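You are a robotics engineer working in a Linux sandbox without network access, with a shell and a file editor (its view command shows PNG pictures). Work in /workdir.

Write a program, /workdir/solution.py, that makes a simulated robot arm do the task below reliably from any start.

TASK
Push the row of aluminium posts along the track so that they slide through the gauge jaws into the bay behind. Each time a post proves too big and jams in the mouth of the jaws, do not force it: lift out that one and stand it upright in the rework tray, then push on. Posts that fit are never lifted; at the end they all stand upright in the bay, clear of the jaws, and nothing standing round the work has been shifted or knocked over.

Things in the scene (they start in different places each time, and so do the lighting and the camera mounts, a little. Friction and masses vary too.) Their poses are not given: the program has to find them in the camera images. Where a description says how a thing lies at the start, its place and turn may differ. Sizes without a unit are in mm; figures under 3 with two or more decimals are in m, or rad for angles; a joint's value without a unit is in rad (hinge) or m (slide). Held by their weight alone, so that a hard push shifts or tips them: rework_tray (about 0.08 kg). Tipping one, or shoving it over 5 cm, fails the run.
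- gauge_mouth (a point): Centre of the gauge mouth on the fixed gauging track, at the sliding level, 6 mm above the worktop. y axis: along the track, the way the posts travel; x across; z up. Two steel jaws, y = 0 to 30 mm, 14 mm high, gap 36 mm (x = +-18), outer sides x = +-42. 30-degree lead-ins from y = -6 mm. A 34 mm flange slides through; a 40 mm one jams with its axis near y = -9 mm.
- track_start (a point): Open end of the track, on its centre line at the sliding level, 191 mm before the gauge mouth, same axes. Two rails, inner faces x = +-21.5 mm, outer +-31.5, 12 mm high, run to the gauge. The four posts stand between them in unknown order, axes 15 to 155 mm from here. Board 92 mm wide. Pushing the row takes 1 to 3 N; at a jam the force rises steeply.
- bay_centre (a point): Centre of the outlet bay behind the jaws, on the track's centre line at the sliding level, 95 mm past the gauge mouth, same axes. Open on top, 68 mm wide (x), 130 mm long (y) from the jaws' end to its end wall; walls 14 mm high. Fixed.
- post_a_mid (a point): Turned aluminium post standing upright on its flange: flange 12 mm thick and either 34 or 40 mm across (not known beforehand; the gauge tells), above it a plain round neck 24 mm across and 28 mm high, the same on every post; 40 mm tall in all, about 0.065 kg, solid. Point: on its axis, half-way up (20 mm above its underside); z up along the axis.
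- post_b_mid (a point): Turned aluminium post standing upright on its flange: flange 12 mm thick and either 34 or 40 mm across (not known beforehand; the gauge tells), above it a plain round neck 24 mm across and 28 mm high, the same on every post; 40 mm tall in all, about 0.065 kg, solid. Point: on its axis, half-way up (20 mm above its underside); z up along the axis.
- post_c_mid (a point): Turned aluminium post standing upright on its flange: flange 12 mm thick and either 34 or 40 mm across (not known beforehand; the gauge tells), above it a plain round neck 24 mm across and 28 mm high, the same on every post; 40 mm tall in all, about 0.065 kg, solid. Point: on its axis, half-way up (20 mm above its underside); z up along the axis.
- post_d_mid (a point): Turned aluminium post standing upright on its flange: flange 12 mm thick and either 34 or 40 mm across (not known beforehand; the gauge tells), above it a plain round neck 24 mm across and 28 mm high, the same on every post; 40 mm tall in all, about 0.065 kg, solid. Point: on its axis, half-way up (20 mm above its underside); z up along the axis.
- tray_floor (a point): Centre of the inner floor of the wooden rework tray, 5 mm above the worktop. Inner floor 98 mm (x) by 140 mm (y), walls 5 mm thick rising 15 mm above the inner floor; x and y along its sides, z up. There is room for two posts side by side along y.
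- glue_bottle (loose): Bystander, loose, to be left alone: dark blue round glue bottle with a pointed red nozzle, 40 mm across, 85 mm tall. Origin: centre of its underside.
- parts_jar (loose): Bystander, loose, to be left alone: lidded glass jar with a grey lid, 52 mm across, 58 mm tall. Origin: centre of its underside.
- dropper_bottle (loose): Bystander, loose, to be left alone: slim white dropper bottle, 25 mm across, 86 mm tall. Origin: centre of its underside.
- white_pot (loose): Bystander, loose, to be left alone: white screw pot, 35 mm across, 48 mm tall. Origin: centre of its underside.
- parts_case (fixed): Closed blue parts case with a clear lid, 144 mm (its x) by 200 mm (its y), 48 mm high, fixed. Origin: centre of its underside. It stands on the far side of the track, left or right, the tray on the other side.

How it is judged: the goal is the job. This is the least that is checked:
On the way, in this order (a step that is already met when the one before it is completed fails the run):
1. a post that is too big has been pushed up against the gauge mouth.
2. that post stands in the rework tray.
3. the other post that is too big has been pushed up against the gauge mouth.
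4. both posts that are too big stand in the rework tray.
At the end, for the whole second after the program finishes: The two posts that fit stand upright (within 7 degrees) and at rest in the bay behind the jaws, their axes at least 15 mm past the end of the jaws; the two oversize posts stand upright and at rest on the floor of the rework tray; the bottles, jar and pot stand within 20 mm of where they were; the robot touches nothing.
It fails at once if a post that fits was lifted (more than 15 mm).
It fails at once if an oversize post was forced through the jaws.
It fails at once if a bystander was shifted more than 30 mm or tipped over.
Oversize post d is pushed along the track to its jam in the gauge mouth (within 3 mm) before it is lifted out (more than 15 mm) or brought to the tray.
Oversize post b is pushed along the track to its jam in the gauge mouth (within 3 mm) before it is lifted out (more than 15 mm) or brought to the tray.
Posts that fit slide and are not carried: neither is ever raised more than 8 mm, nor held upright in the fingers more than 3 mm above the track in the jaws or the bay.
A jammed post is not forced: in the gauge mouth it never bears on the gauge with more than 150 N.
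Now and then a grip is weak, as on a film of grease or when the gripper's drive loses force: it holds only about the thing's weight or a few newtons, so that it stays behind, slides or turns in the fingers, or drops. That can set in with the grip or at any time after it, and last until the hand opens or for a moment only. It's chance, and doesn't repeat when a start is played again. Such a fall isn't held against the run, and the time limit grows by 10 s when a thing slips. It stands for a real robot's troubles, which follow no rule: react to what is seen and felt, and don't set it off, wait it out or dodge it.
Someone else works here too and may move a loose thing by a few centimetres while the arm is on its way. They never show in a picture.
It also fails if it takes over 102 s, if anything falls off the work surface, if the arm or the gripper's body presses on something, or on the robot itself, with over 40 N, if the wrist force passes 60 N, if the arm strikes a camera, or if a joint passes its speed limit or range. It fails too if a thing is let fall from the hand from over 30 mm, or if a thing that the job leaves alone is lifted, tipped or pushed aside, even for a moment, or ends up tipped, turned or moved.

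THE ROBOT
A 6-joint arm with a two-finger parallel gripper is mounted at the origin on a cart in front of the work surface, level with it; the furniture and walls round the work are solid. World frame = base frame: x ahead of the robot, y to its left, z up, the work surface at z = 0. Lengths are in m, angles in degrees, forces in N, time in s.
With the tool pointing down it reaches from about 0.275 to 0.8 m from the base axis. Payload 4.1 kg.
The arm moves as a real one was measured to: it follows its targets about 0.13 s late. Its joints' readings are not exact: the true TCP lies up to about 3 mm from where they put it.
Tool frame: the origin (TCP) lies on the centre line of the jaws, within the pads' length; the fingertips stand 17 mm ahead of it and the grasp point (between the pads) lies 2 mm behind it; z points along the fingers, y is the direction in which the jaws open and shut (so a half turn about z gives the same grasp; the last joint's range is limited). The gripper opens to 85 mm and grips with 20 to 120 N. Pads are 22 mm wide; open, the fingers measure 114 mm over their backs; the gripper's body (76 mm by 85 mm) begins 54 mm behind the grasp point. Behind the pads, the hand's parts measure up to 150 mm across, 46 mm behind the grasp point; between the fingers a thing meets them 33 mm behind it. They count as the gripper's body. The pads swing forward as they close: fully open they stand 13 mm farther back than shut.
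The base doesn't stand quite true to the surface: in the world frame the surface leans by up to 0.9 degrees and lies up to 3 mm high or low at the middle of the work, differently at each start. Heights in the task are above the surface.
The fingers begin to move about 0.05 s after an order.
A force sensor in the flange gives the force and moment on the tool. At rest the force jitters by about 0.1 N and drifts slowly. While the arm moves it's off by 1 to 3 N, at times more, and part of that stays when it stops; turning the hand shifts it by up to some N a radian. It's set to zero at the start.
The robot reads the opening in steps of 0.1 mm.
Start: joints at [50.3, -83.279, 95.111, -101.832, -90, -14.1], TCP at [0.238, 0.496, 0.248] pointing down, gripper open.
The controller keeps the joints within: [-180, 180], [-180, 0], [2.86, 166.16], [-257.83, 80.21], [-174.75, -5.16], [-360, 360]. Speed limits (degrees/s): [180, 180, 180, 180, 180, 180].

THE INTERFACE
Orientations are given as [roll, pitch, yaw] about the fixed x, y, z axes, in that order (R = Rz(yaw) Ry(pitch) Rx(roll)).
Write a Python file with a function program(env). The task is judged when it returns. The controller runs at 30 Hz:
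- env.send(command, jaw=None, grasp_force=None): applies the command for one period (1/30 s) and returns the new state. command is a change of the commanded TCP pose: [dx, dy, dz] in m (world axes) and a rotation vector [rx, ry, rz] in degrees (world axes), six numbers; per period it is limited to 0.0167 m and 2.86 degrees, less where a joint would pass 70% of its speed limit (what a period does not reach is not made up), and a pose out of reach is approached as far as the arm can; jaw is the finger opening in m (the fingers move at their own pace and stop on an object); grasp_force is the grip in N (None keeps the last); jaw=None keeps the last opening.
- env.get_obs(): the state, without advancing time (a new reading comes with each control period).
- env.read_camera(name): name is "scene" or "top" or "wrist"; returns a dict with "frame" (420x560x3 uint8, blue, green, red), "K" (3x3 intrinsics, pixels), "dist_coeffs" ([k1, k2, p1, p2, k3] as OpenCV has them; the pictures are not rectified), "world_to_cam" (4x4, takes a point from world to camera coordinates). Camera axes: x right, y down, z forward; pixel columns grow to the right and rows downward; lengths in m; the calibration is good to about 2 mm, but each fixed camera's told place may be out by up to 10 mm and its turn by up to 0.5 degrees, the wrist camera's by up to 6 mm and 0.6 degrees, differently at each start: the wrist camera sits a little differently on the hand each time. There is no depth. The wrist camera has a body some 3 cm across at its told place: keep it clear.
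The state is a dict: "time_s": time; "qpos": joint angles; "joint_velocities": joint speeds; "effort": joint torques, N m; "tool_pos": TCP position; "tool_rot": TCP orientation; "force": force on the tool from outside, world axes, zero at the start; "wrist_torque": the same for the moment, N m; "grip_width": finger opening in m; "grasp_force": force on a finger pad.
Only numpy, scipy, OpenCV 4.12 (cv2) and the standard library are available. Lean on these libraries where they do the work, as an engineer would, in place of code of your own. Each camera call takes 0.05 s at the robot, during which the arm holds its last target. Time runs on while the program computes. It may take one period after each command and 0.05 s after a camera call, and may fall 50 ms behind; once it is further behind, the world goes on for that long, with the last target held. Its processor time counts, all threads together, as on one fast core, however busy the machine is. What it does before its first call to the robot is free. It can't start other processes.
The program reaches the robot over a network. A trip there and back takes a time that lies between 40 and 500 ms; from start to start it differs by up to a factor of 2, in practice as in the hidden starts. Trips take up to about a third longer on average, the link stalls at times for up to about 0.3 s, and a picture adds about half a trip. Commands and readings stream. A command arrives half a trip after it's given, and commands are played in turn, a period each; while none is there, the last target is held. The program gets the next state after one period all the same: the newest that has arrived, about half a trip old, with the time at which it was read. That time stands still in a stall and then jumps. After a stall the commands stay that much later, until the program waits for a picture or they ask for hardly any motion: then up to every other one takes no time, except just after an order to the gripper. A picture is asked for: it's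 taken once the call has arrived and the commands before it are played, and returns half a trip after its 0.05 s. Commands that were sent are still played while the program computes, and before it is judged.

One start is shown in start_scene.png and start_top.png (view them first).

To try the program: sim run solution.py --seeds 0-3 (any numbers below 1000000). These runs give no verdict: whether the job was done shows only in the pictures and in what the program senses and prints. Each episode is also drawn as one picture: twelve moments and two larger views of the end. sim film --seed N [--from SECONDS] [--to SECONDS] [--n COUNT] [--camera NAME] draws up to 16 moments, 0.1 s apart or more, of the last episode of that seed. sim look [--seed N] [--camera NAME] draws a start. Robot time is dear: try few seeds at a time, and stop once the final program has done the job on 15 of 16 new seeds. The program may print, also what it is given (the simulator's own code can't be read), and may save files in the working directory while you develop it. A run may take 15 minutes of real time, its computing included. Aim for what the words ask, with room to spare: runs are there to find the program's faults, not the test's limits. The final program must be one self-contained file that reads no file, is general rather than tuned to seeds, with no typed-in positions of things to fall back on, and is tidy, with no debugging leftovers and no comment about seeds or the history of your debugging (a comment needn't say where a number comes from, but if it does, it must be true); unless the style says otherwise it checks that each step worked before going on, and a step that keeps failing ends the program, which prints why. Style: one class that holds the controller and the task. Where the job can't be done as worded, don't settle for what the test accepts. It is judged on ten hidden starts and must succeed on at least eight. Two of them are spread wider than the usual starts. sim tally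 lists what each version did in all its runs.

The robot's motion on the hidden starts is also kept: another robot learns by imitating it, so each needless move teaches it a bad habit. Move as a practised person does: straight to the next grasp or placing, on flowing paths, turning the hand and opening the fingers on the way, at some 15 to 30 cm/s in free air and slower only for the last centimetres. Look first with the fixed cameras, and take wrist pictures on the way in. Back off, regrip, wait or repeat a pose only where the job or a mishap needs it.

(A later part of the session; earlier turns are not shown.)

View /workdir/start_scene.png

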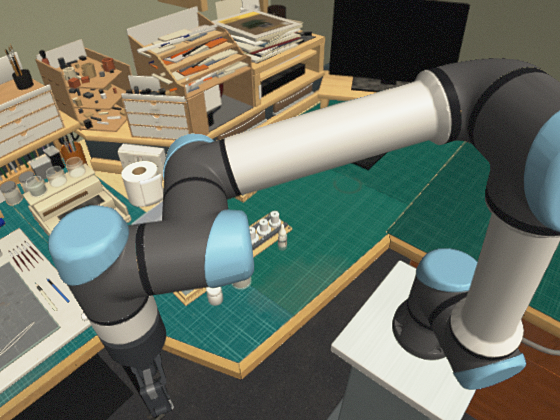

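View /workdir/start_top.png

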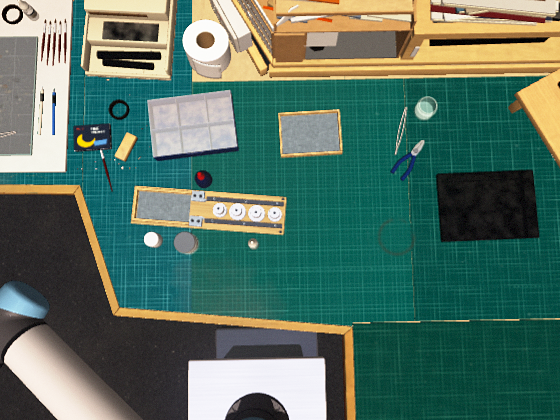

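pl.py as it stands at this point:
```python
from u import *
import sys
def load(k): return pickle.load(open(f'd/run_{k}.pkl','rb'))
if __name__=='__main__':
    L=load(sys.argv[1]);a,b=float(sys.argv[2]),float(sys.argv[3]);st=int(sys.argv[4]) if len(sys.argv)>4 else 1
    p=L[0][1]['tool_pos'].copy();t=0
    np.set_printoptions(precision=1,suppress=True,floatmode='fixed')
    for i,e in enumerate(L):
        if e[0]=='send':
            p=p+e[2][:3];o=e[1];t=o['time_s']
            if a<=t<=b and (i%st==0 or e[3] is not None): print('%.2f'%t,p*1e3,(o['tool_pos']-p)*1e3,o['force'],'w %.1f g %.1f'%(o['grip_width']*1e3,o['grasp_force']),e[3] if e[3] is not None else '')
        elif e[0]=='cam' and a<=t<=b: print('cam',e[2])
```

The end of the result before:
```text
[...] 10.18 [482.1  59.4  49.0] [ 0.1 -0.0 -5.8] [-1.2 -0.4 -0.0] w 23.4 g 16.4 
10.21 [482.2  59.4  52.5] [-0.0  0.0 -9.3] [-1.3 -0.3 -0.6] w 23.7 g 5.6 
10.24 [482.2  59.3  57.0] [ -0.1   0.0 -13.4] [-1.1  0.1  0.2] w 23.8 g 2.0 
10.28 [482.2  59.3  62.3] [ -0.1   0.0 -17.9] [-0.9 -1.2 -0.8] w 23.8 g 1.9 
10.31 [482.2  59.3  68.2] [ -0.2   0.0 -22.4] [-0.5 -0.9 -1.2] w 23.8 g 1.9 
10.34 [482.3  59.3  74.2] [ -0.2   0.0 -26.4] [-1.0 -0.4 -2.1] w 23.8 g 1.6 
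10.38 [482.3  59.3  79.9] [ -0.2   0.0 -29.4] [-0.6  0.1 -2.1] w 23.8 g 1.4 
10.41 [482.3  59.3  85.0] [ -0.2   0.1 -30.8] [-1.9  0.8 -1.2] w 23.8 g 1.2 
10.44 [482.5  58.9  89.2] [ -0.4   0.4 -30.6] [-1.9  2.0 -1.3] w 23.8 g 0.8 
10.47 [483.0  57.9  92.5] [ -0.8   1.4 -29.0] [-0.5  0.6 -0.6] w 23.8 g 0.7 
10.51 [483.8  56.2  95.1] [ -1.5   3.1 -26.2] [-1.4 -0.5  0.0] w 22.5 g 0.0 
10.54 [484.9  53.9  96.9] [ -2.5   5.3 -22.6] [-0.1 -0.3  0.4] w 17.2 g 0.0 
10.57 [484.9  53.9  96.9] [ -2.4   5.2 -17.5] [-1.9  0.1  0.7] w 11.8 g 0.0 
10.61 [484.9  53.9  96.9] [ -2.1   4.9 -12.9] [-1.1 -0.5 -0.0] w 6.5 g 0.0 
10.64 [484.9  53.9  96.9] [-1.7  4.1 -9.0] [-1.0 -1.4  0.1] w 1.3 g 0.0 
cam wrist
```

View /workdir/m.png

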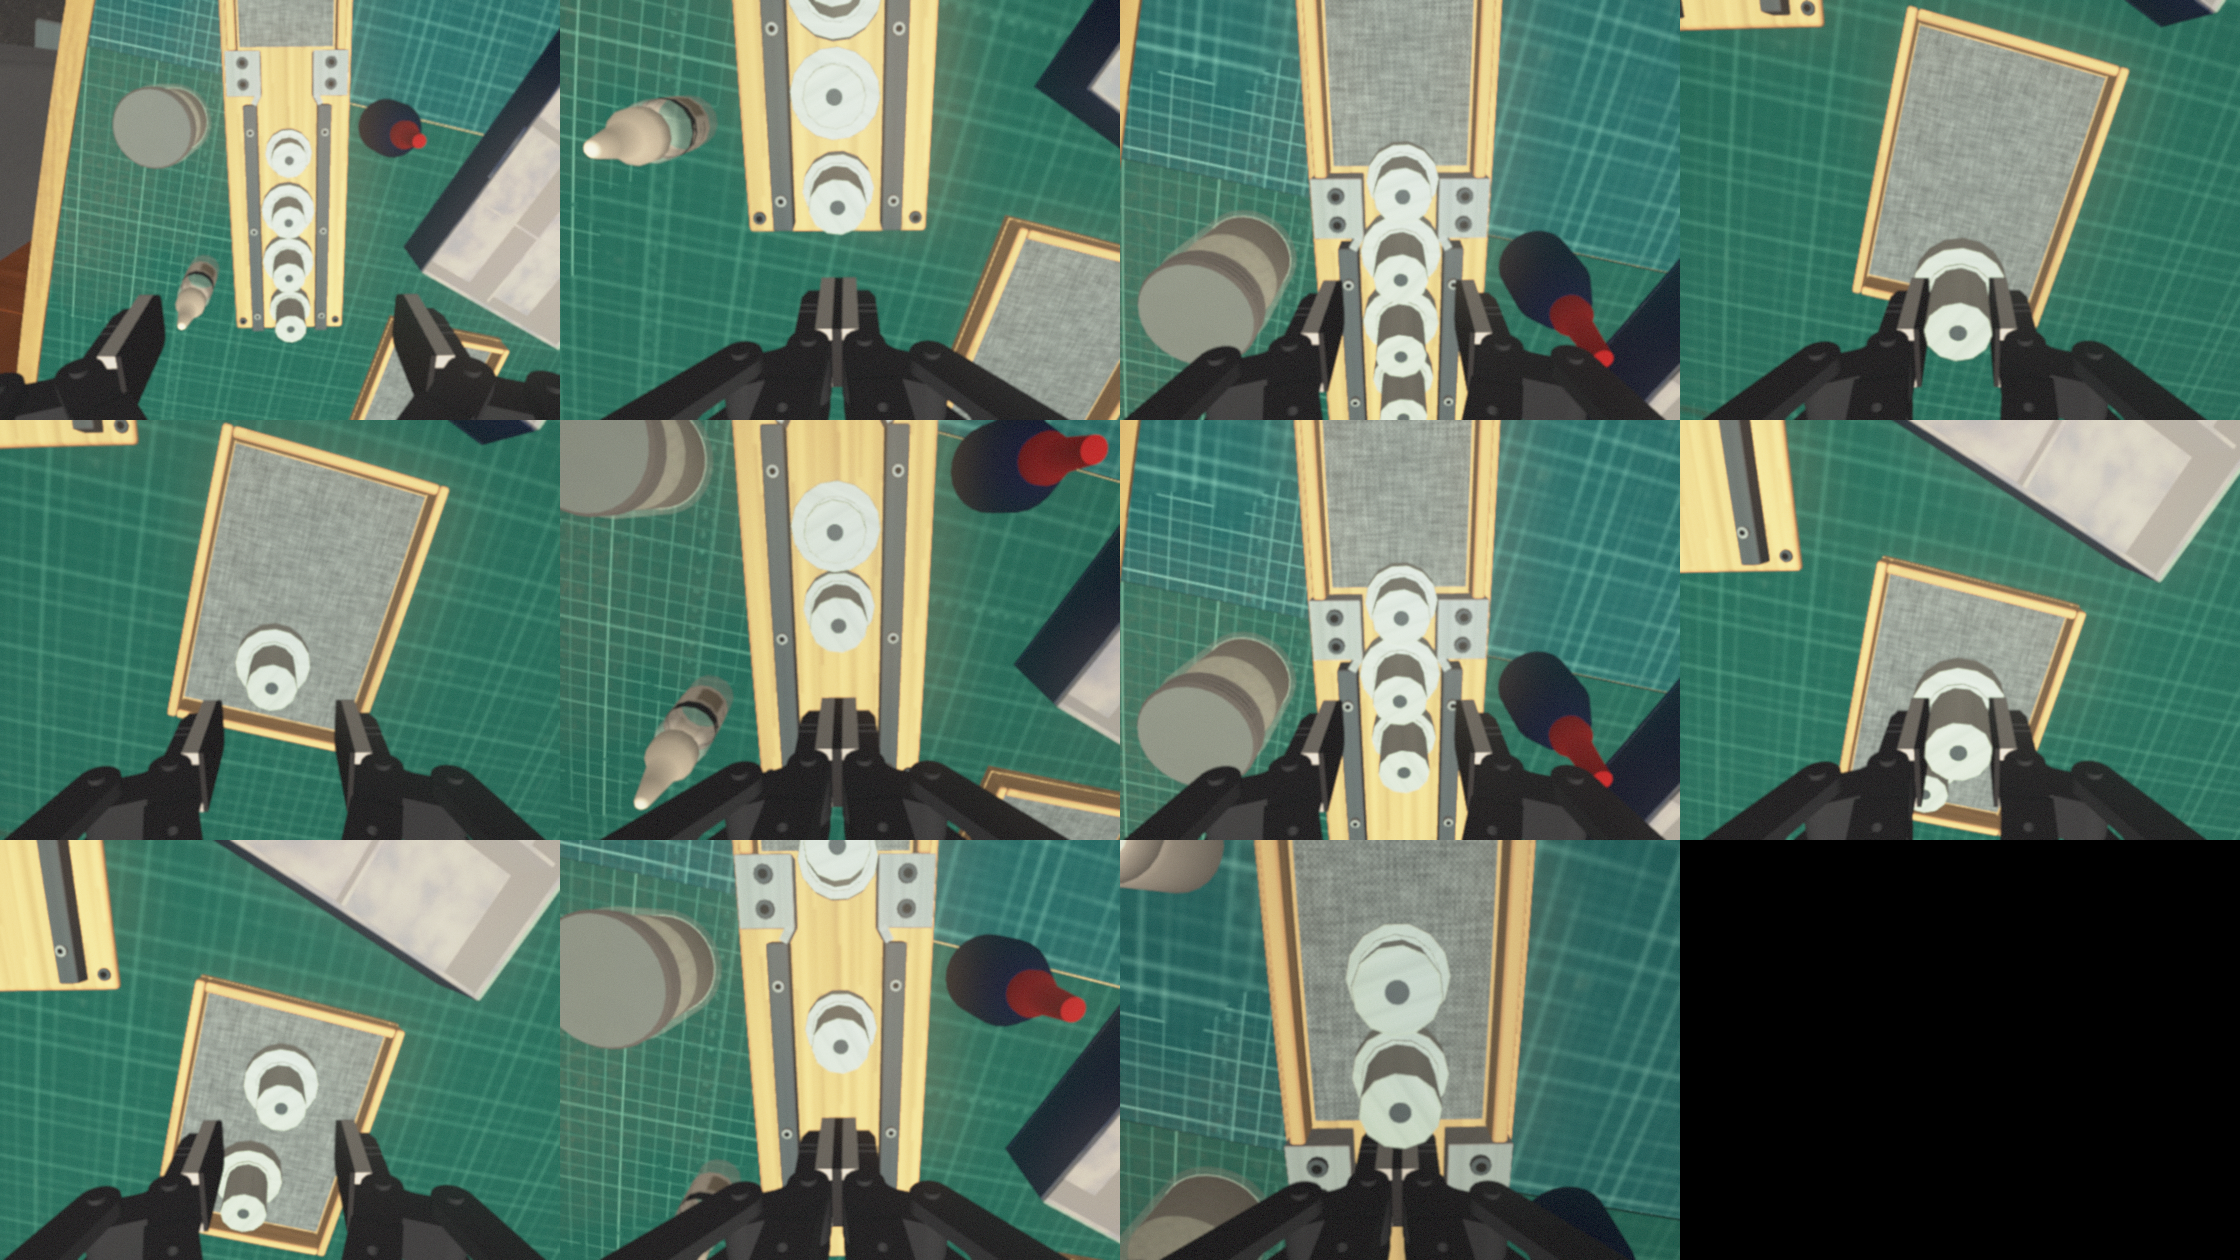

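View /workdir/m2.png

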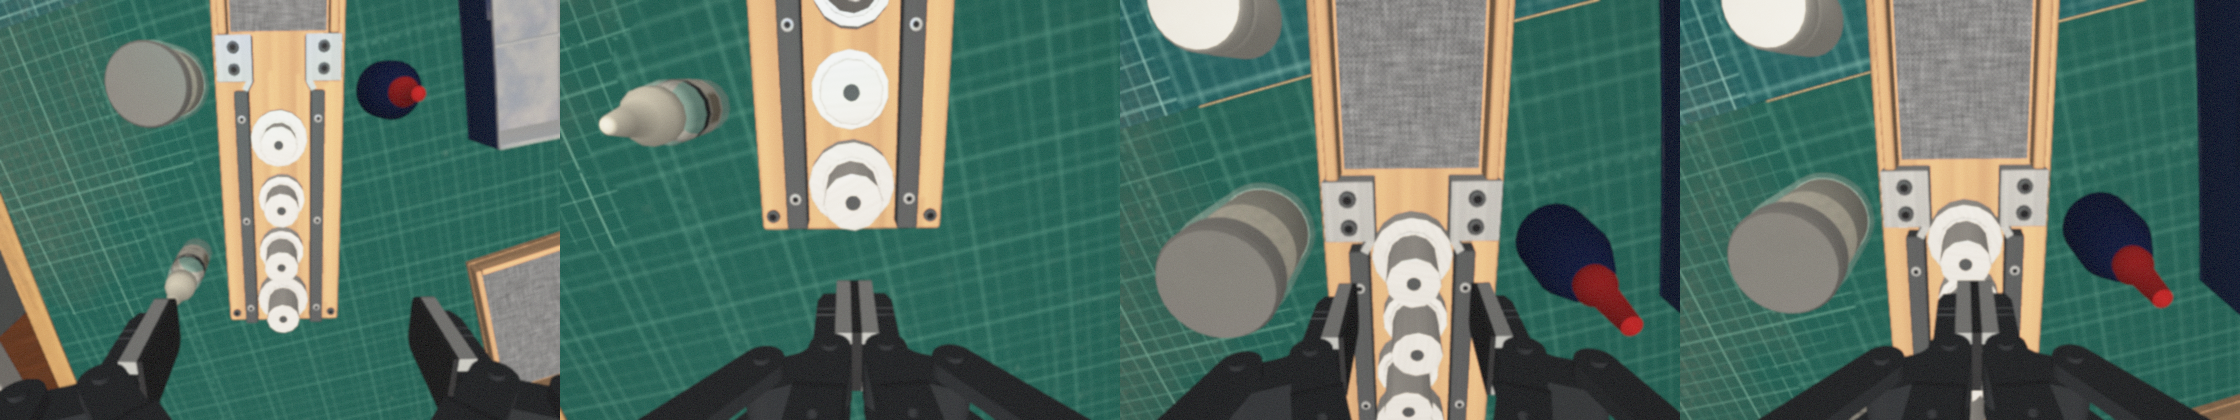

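```bash
cd /workdir; python3 pl.py 0.06508 10 16.5 2; python3 - <<'E'
from pl import *
L=load('0.06508')
print([(round(e[1]['time_s'],2),e[1]['force'].round(0)) for e in L if e[0]=='send' and np.linalg.norm(e[1]['force'])>13])
for e in L:
    if e[0]=='cam' and e[4] is not None: print(e[4][:3,3]*1e3,np.degrees(R.from_matrix(e[4][:3,:3]).as_rotvec()),e[5][:3,3]*1e3,np.degrees(R.from_matrix(e[5][:3,:3]).as_rotvec()))
E
```

```text
10.03 [407.3 141.3  42.0] [ 0.1 -0.0 -1.4] [0.2 2.5 4.7] w 23.2 g 21.9 
10.10 [407.3 141.3  46.4] [ 0.1 -0.0 -5.8] [0.6 2.6 2.7] w 23.2 g 21.7 
10.17 [407.4 141.4  54.4] [ -0.2  -0.1 -13.5] [ 2.8  2.6 -0.8] w 23.2 g 21.2 
10.23 [407.6 141.5  65.6] [ -0.3  -0.2 -22.8] [ 3.7  2.0 -1.6] w 23.2 g 21.1 
10.30 [407.8 141.5  77.4] [ -0.5  -0.3 -30.2] [ 5.4  1.6 -3.0] w 23.2 g 21.1 
10.37 [408.1 141.3  86.7] [ -0.7   0.1 -31.9] [ 2.7  1.9 -1.3] w 23.2 g 21.2 
10.43 [409.9 138.8  92.8] [ -2.4   2.6 -27.9] [1.7 2.8 0.1] w 23.2 g 21.2 
10.50 [413.3 133.7  95.8] [ -5.4   7.7 -20.3] [ 2.8  2.8 -1.4] w 23.2 g 21.2 
10.57 [418.6 125.9  96.1] [ -9.8  14.7 -11.7] [ 1.2  3.3 -1.6] w 23.2 g 21.2 
10.63 [425.7 115.2  96.0] [-15.1  22.9  -5.2] [ 1.1  3.4 -1.1] w 23.2 g 21.2 
10.70 [434.8 101.7  95.8] [-20.8  31.5  -1.6] [0.8 3.4 0.3] w 23.2 g 21.2 
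10.77 [445.0  86.5  95.6] [-26.0  39.1  -0.1] [-0.5  4.6 -1.0] w 23.2 g 21.2 
10.83 [455.3  71.0  95.4] [-29.4  44.3   0.4] [-0.8  5.6 -0.2] w 23.2 g 21.2 
10.90 [465.7  55.5  95.1] [-31.1  47.0   0.6] [0.9 4.1 0.5] w 23.2 g 21.2 
10.97 [476.1  40.0  94.9] [-31.8  48.1   0.7] [1.5 4.0 1.7] w 23.2 g 21.2 
11.03 [486.5  24.4  94.7] [-32.0  48.5   0.7] [0.1 2.1 0.8] w 23.2 g 21.2 
11.10 [496.9   8.9  94.5] [-32.1  48.6   0.8] [ 0.6  2.7 -0.3] w 23.2 g 21.2 
11.17 [507.3  -6.6  94.2] [-32.1  48.7   0.8] [ 1.3  2.5 -0.6] w 23.2 g 21.2 
11.23 [517.6 -22.1  94.0] [-32.1  48.7   0.8] [ 1.3  4.2 -0.0] w 23.2 g 21.2 
11.30 [528.0 -37.6  93.8] [-32.1  48.7   0.8] [ 0.7  4.7 -0.3] w 23.2 g 21.2 
11.37 [538.4 -53.1  93.6] [-32.1  48.7   0.8] [2.5 3.8 1.3] w 23.2 g 21.2 
11.43 [548.8 -68.6  93.3] [-32.1  48.6   0.8] [ 0.1  1.8 -2.5] w 23.2 g 21.2 
11.50 [558.9 -83.8  93.1] [-31.9  48.3   0.8] [ 0.8  2.6 -1.3] w 23.2 g 21.0 
11.57 [568.0 -97.3  92.9] [-30.6  46.3   0.7] [ 1.4  2.0 -1.6] w 23.2 g 21.0 
11.63 [ 575.2 -108.1   92.8] [-27.4  41.6   0.7] [-0.2  2.3 -0.7] w 23.2 g 21.0 
11.70 [ 580.4 -115.8   92.7] [-22.7  34.5   0.6] [ 0.7  2.5 -2.5] w 23.2 g 20.2 
11.77 [ 583.6 -120.6   92.6] [-17.1  26.0   0.4] [ 2.2  2.2 -0.0] w 23.4 g 16.4 
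11.83 [ 584.9 -122.6   92.6] [-11.4  17.1   0.2] [2.3 1.4 1.2] w 23.4 g 16.2 
11.90 [ 585.2 -123.0   92.6] [-6.3  9.5  0.0] [1.6 2.6 0.8] w 23.4 g 16.1 
11.97 [ 585.2 -123.0   92.6] [-3.0  4.3 -0.1] [ 2.9  0.9 -0.6] w 23.4 g 16.1 
cam wrist
12.22 [ 585.2 -123.0   92.4] [-0.1  0.1 -0.0] [ 1.5  2.7 -0.3] w 23.4 g 16.1 
12.29 [ 585.2 -123.0   91.0] [-0.1 -0.0  1.5] [ 1.7  2.9 -0.3] w 23.4 g 16.1 
12.36 [ 585.4 -122.9   86.6] [-0.2 -0.1  5.9] [ 1.6  3.1 -0.5] w 23.4 g 16.1 
12.43 [ 585.6 -122.7   78.8] [-0.5 -0.3 13.2] [1.2 2.7 0.6] w 23.4 g 16.1 
12.49 [ 585.9 -122.5   69.1] [-0.6 -0.4 21.1] [1.0 3.0 1.2] w 23.4 g 16.1 
12.56 [ 586.1 -122.4   59.2] [-0.5 -0.5 26.5] [2.3 2.4 1.1] w 23.4 g 16.1 
12.62 [ 586.1 -122.4   50.4] [-0.3 -0.4 28.3] [1.8 2.7 0.3] w 23.4 g 16.1 
12.69 [ 586.2 -122.4   43.8] [-0.1 -0.2 26.0] [0.9 2.7 0.6] w 23.4 g 16.1 
12.76 [ 586.2 -122.4   40.0] [-0.1 -0.1 20.4] [0.2 2.1 1.3] w 23.4 g 16.1 
12.82 [ 586.2 -122.4   38.9] [-0.1 -0.0 13.1] [ 1.9  2.6 -0.2] w 23.4 g 16.1 
12.89 [ 586.2 -122.4   38.4] [-0.2  0.0  7.0] [ 2.9  2.3 -1.4] w 23.4 g 16.1 
12.96 [ 586.2 -122.4   37.6] [-0.2  0.0  3.9] [ 2.3  3.0 -0.2] w 23.4 g 16.1 
13.03 [ 586.2 -122.4   37.6] [-0.2  0.1  1.9] [1.1 2.3 0.2] w 23.4 g 16.1 
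13.09 [ 586.2 -122.4   37.6] [-0.1  0.0  0.9] [ 2.0  3.4 -0.7] w 23.4 g 16.1 
13.16 [ 586.2 -122.4   36.9] [-0.0  0.0  1.0] [0.8 2.3 2.1] w 23.4 g 16.1 
13.22 [ 586.2 -122.4   36.7] [ 0.0 -0.0  1.1] [1.0 2.4 2.1] w 23.4 g 16.1 
13.29 [ 586.2 -122.4   36.5] [ 0.0 -0.0  1.0] [1.1 2.8 2.5] w 23.4 g 16.1 
13.36 [ 586.2 -122.4   36.2] [ 0.0 -0.1  1.0] [1.5 2.3 2.5] w 23.4 g 16.1 
13.43 [ 586.2 -122.4   35.8] [ 0.0 -0.1  1.1] [1.7 2.3 2.1] w 23.4 g 16.1 
13.49 [ 586.2 -122.4   35.6] [ 0.0 -0.1  1.1] [1.3 2.7 2.6] w 23.4 g 16.1 
13.56 [ 586.2 -122.4   35.3] [ 0.0 -0.1  1.0] [1.6 2.6 2.7] w 23.4 g 16.1 
13.62 [ 586.2 -122.4   34.9] [ 0.0 -0.1  1.1] [1.9 2.6 2.3] w 23.4 g 16.1 
13.69 [ 586.2 -122.4   34.6] [ 0.0 -0.1  1.1] [1.6 2.7 2.1] w 23.4 g 16.1 
13.76 [ 586.2 -122.4   34.4] [ 0.0 -0.1  1.0] [1.3 2.9 2.2] w 23.4 g 16.1 
13.82 [ 586.2 -122.4   34.0] [ 0.0 -0.1  1.1] [1.8 3.0 1.2] w 23.4 g 16.1 
13.89 [ 586.2 -122.4   33.7] [ 0.0 -0.1  1.1] [1.4 2.7 1.3] w 23.4 g 16.1 
13.96 [ 586.2 -122.4   33.5] [ 0.0 -0.1  1.1] [0.9 3.1 1.6] w 23.4 g 16.1 
14.03 [ 586.2 -122.4   33.2] [ 0.0 -0.1  1.1] [1.5 2.4 1.5] w 23.4 g 16.1 
14.09 [ 586.2 -122.4   32.9] [ 0.0 -0.1  1.0] [1.0 2.9 2.3] w 23.4 g 16.1 
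14.16 [ 586.2 -122.4   32.6] [ 0.0 -0.1  1.0] [1.3 3.0 2.5] w 23.4 g 16.1 
14.22 [ 586.2 -122.4   32.3] [ 0.0 -0.1  1.0] [1.4 2.9 2.3] w 23.4 g 16.1 
14.29 [ 586.2 -122.4   32.1] [ 0.1 -0.1  1.0] [0.0 3.9 7.6] w 23.5 g 16.9 0.044
14.36 [ 586.2 -122.4   32.1] [ 0.2 -0.2  1.0] [-1.2  3.4 10.4] w 23.5 g 16.9 
14.43 [ 586.2 -122.4   32.1] [ 0.4 -0.2  0.9] [3.6 3.1 5.1] w 26.0 g 2.4 
14.49 [ 586.2 -122.4   32.1] [ 0.2 -0.1  0.4] [1.3 3.0 0.2] w 35.7 g 0.0 
14.56 [ 586.2 -122.4   32.1] [-0.0 -0.0  0.1] [1.5 3.2 0.0] w 43.7 g 0.0 
14.62 [ 586.2 -122.4   32.1] [-0.0 -0.0  0.0] [ 1.7  3.0 -0.1] w 44.0 g 0.0 
14.69 [ 586.2 -122.4   32.7] [-0.0 -0.0 -0.6] [ 1.7  2.7 -0.2] w 44.0 g 0.0 
14.76 [ 586.2 -122.4   35.5] [-0.0 -0.0 -3.4] [ 1.7  3.4 -0.1] w 44.0 g 0.0 
14.82 [ 586.2 -122.4   41.7] [-0.1  0.0 -9.4] [1.8 2.7 0.2] w 44.0 g 0.0 
14.89 [ 586.2 -122.4   51.4] [ -0.1   0.0 -18.2] [ 1.7  2.8 -0.7] w 44.0 g 0.0 
14.96 [ 586.2 -122.4   63.5] [ -0.2   0.1 -27.3] [ 1.3  1.6 -1.5] w 44.0 g 0.0 
15.03 [ 586.2 -122.4   74.8] [ -0.2   0.1 -32.5] [ 1.8  1.1 -1.4] w 44.0 g 0.0 
15.09 [ 586.2 -122.4   82.8] [ -0.1   0.0 -31.4] [1.5 1.3 0.4] w 44.0 g 0.0 
15.16 [ 586.2 -122.4   87.2] [  0.0  -0.0 -24.9] [ 1.4  2.7 -0.8] w 44.0 g 0.0 
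15.22 [ 586.2 -122.4   88.6] [  0.2  -0.1 -16.0] [ 1.3  2.6 -1.2] w 44.0 g 0.0 
15.29 [ 586.2 -122.4   88.8] [ 0.3 -0.1 -8.2] [0.8 3.1 0.0] w 44.0 g 0.0 
15.36 [ 586.2 -122.4   88.8] [ 0.3 -0.1 -3.4] [2.5 1.8 0.7] w 44.0 g 0.0 
cam wrist
15.62 [ 586.0 -122.2   88.8] [ 0.1 -0.1 -0.0] [ 1.7  2.1 -0.8] w 44.0 g 0.0 0.0
15.68 [ 585.0 -121.2   88.7] [ 1.1 -1.2  0.1] [ 1.5  2.4 -0.8] w 44.0 g 0.0 
15.75 [ 581.9 -118.1   88.5] [ 4.2 -4.3  0.3] [ 1.3  2.4 -1.1] w 41.6 g 0.0 
15.82 [ 576.3 -112.4   88.0] [ 9.4 -9.6  0.7] [ 1.9  2.1 -1.5] w 32.0 g 0.0 
15.88 [ 568.3 -104.2   87.4] [ 16.2 -16.5   1.2] [ 1.9  1.8 -0.2] w 21.9 g 0.0 
15.95 [557.7 -93.4  86.6] [ 23.6 -24.0   1.8] [2.8 0.8 0.2] w 12.0 g 0.0 
16.02 [545.3 -80.8  85.6] [ 30.6 -31.2   2.4] [2.3 1.4 0.6] w 1.9 g 0.0 
16.08 [532.2 -67.6  84.6] [ 35.8 -36.4   2.8] [ 1.9 -0.1 -1.2] w 0.0 g 0.0 
16.15 [519.2 -54.3  83.5] [ 38.8 -39.4   3.0] [ 1.8  2.1 -0.2] w 0.0 g 0.0 
16.22 [506.1 -41.0  82.5] [ 40.2 -40.6   3.2] [ 0.4  1.8 -0.6] w 0.0 g 0.0 
16.28 [493.0 -27.7  81.5] [ 40.7 -41.0   3.3] [ 2.1  2.7 -0.7] w 0.0 g 0.0 
16.35 [479.9 -14.4  80.5] [ 40.9 -41.2   3.3] [ 0.6  1.5 -0.2] w 0.0 g 0.0 
16.42 [467.1  -1.4  79.4] [ 40.7 -41.0   3.3] [ 1.4  2.4 -0.1] w 0.0 g 0.0 
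16.48 [455.5  10.4  78.5] [ 39.2 -39.4   3.2] [ 0.9  1.6 -0.9] w 0.0 g 0.0 
[(25.07, array([-1.,  3., 14.])), (31.84, array([-6.,  1., 17.])), (31.88, array([-9.,  1., 21.])), (31.91, array([-10.,   1.,  25.])), (31.94, array([-11.,   0.,  26.])), (31.98, array([-9.,  1., 21.])), (32.01, array([-6.,  1., 14.]))]
[399.2889 159.2578   6.    ] [ 0.  0. 13.] [580.0698 -81.5266   5.    ] [ 0.  0. -2.]
[399.2889 159.2578   6.    ] [ 0.  0. 13.] [580.0698 -81.5266   5.    ] [ 0.  0. -2.]
[405.4835 148.7466   4.5529] [ 0.0198  0.5068 13.3969] [586.2644 -92.0378   3.5529] [ 0.  0. -2.]
[404.6982 148.8169   4.7446] [-0.0453  0.7453 13.2316] [586.2644 -92.0378   3.5529] [ 0.  0. -2.]
[405.1184 149.0902   4.353 ] [-0.3075  0.8372 13.182 ] [586.2644 -92.0378   3.5529] [ 0.  0. -2.]
[405.1184 149.0902   4.353 ] [-0.3075  0.8372 13.182 ] [586.9942 -91.372   -0.2009] [ 0.     0.    -1.558]
[405.1184 149.0902   4.353 ] [-0.3075  0.8372 13.182 ] [586.9942 -91.372   -0.2009] [ 0.     0.    -1.558]
[404.983  149.0066   4.5864] [-0.3061  0.8365 13.1726] [586.9942 -91.372   -0.2009] [ 0.     0.    -1.558]
[405.1359 149.0672   4.2622] [-0.4345  0.8624 13.1678] [586.9942 -91.372   -0.2009] [ 0.     0.    -1.558]
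[405.1359 149.0672   4.2622] [-0.4345  0.8624 13.1678] [587.0922 -91.3761  -0.0862] [ 0.     0.    -1.505]
[405.1359 149.0672   4.2622] [-0.4345  0.8624 13.1678] [587.0922 -91.3761  -0.0862] [ 0.     0.    -1.505]
[405.0615 148.8859   4.1158] [-0.4522  0.8643 13.1636] [587.0922 -91.3761  -0.0862] [ 0.     0.    -1.505]
```

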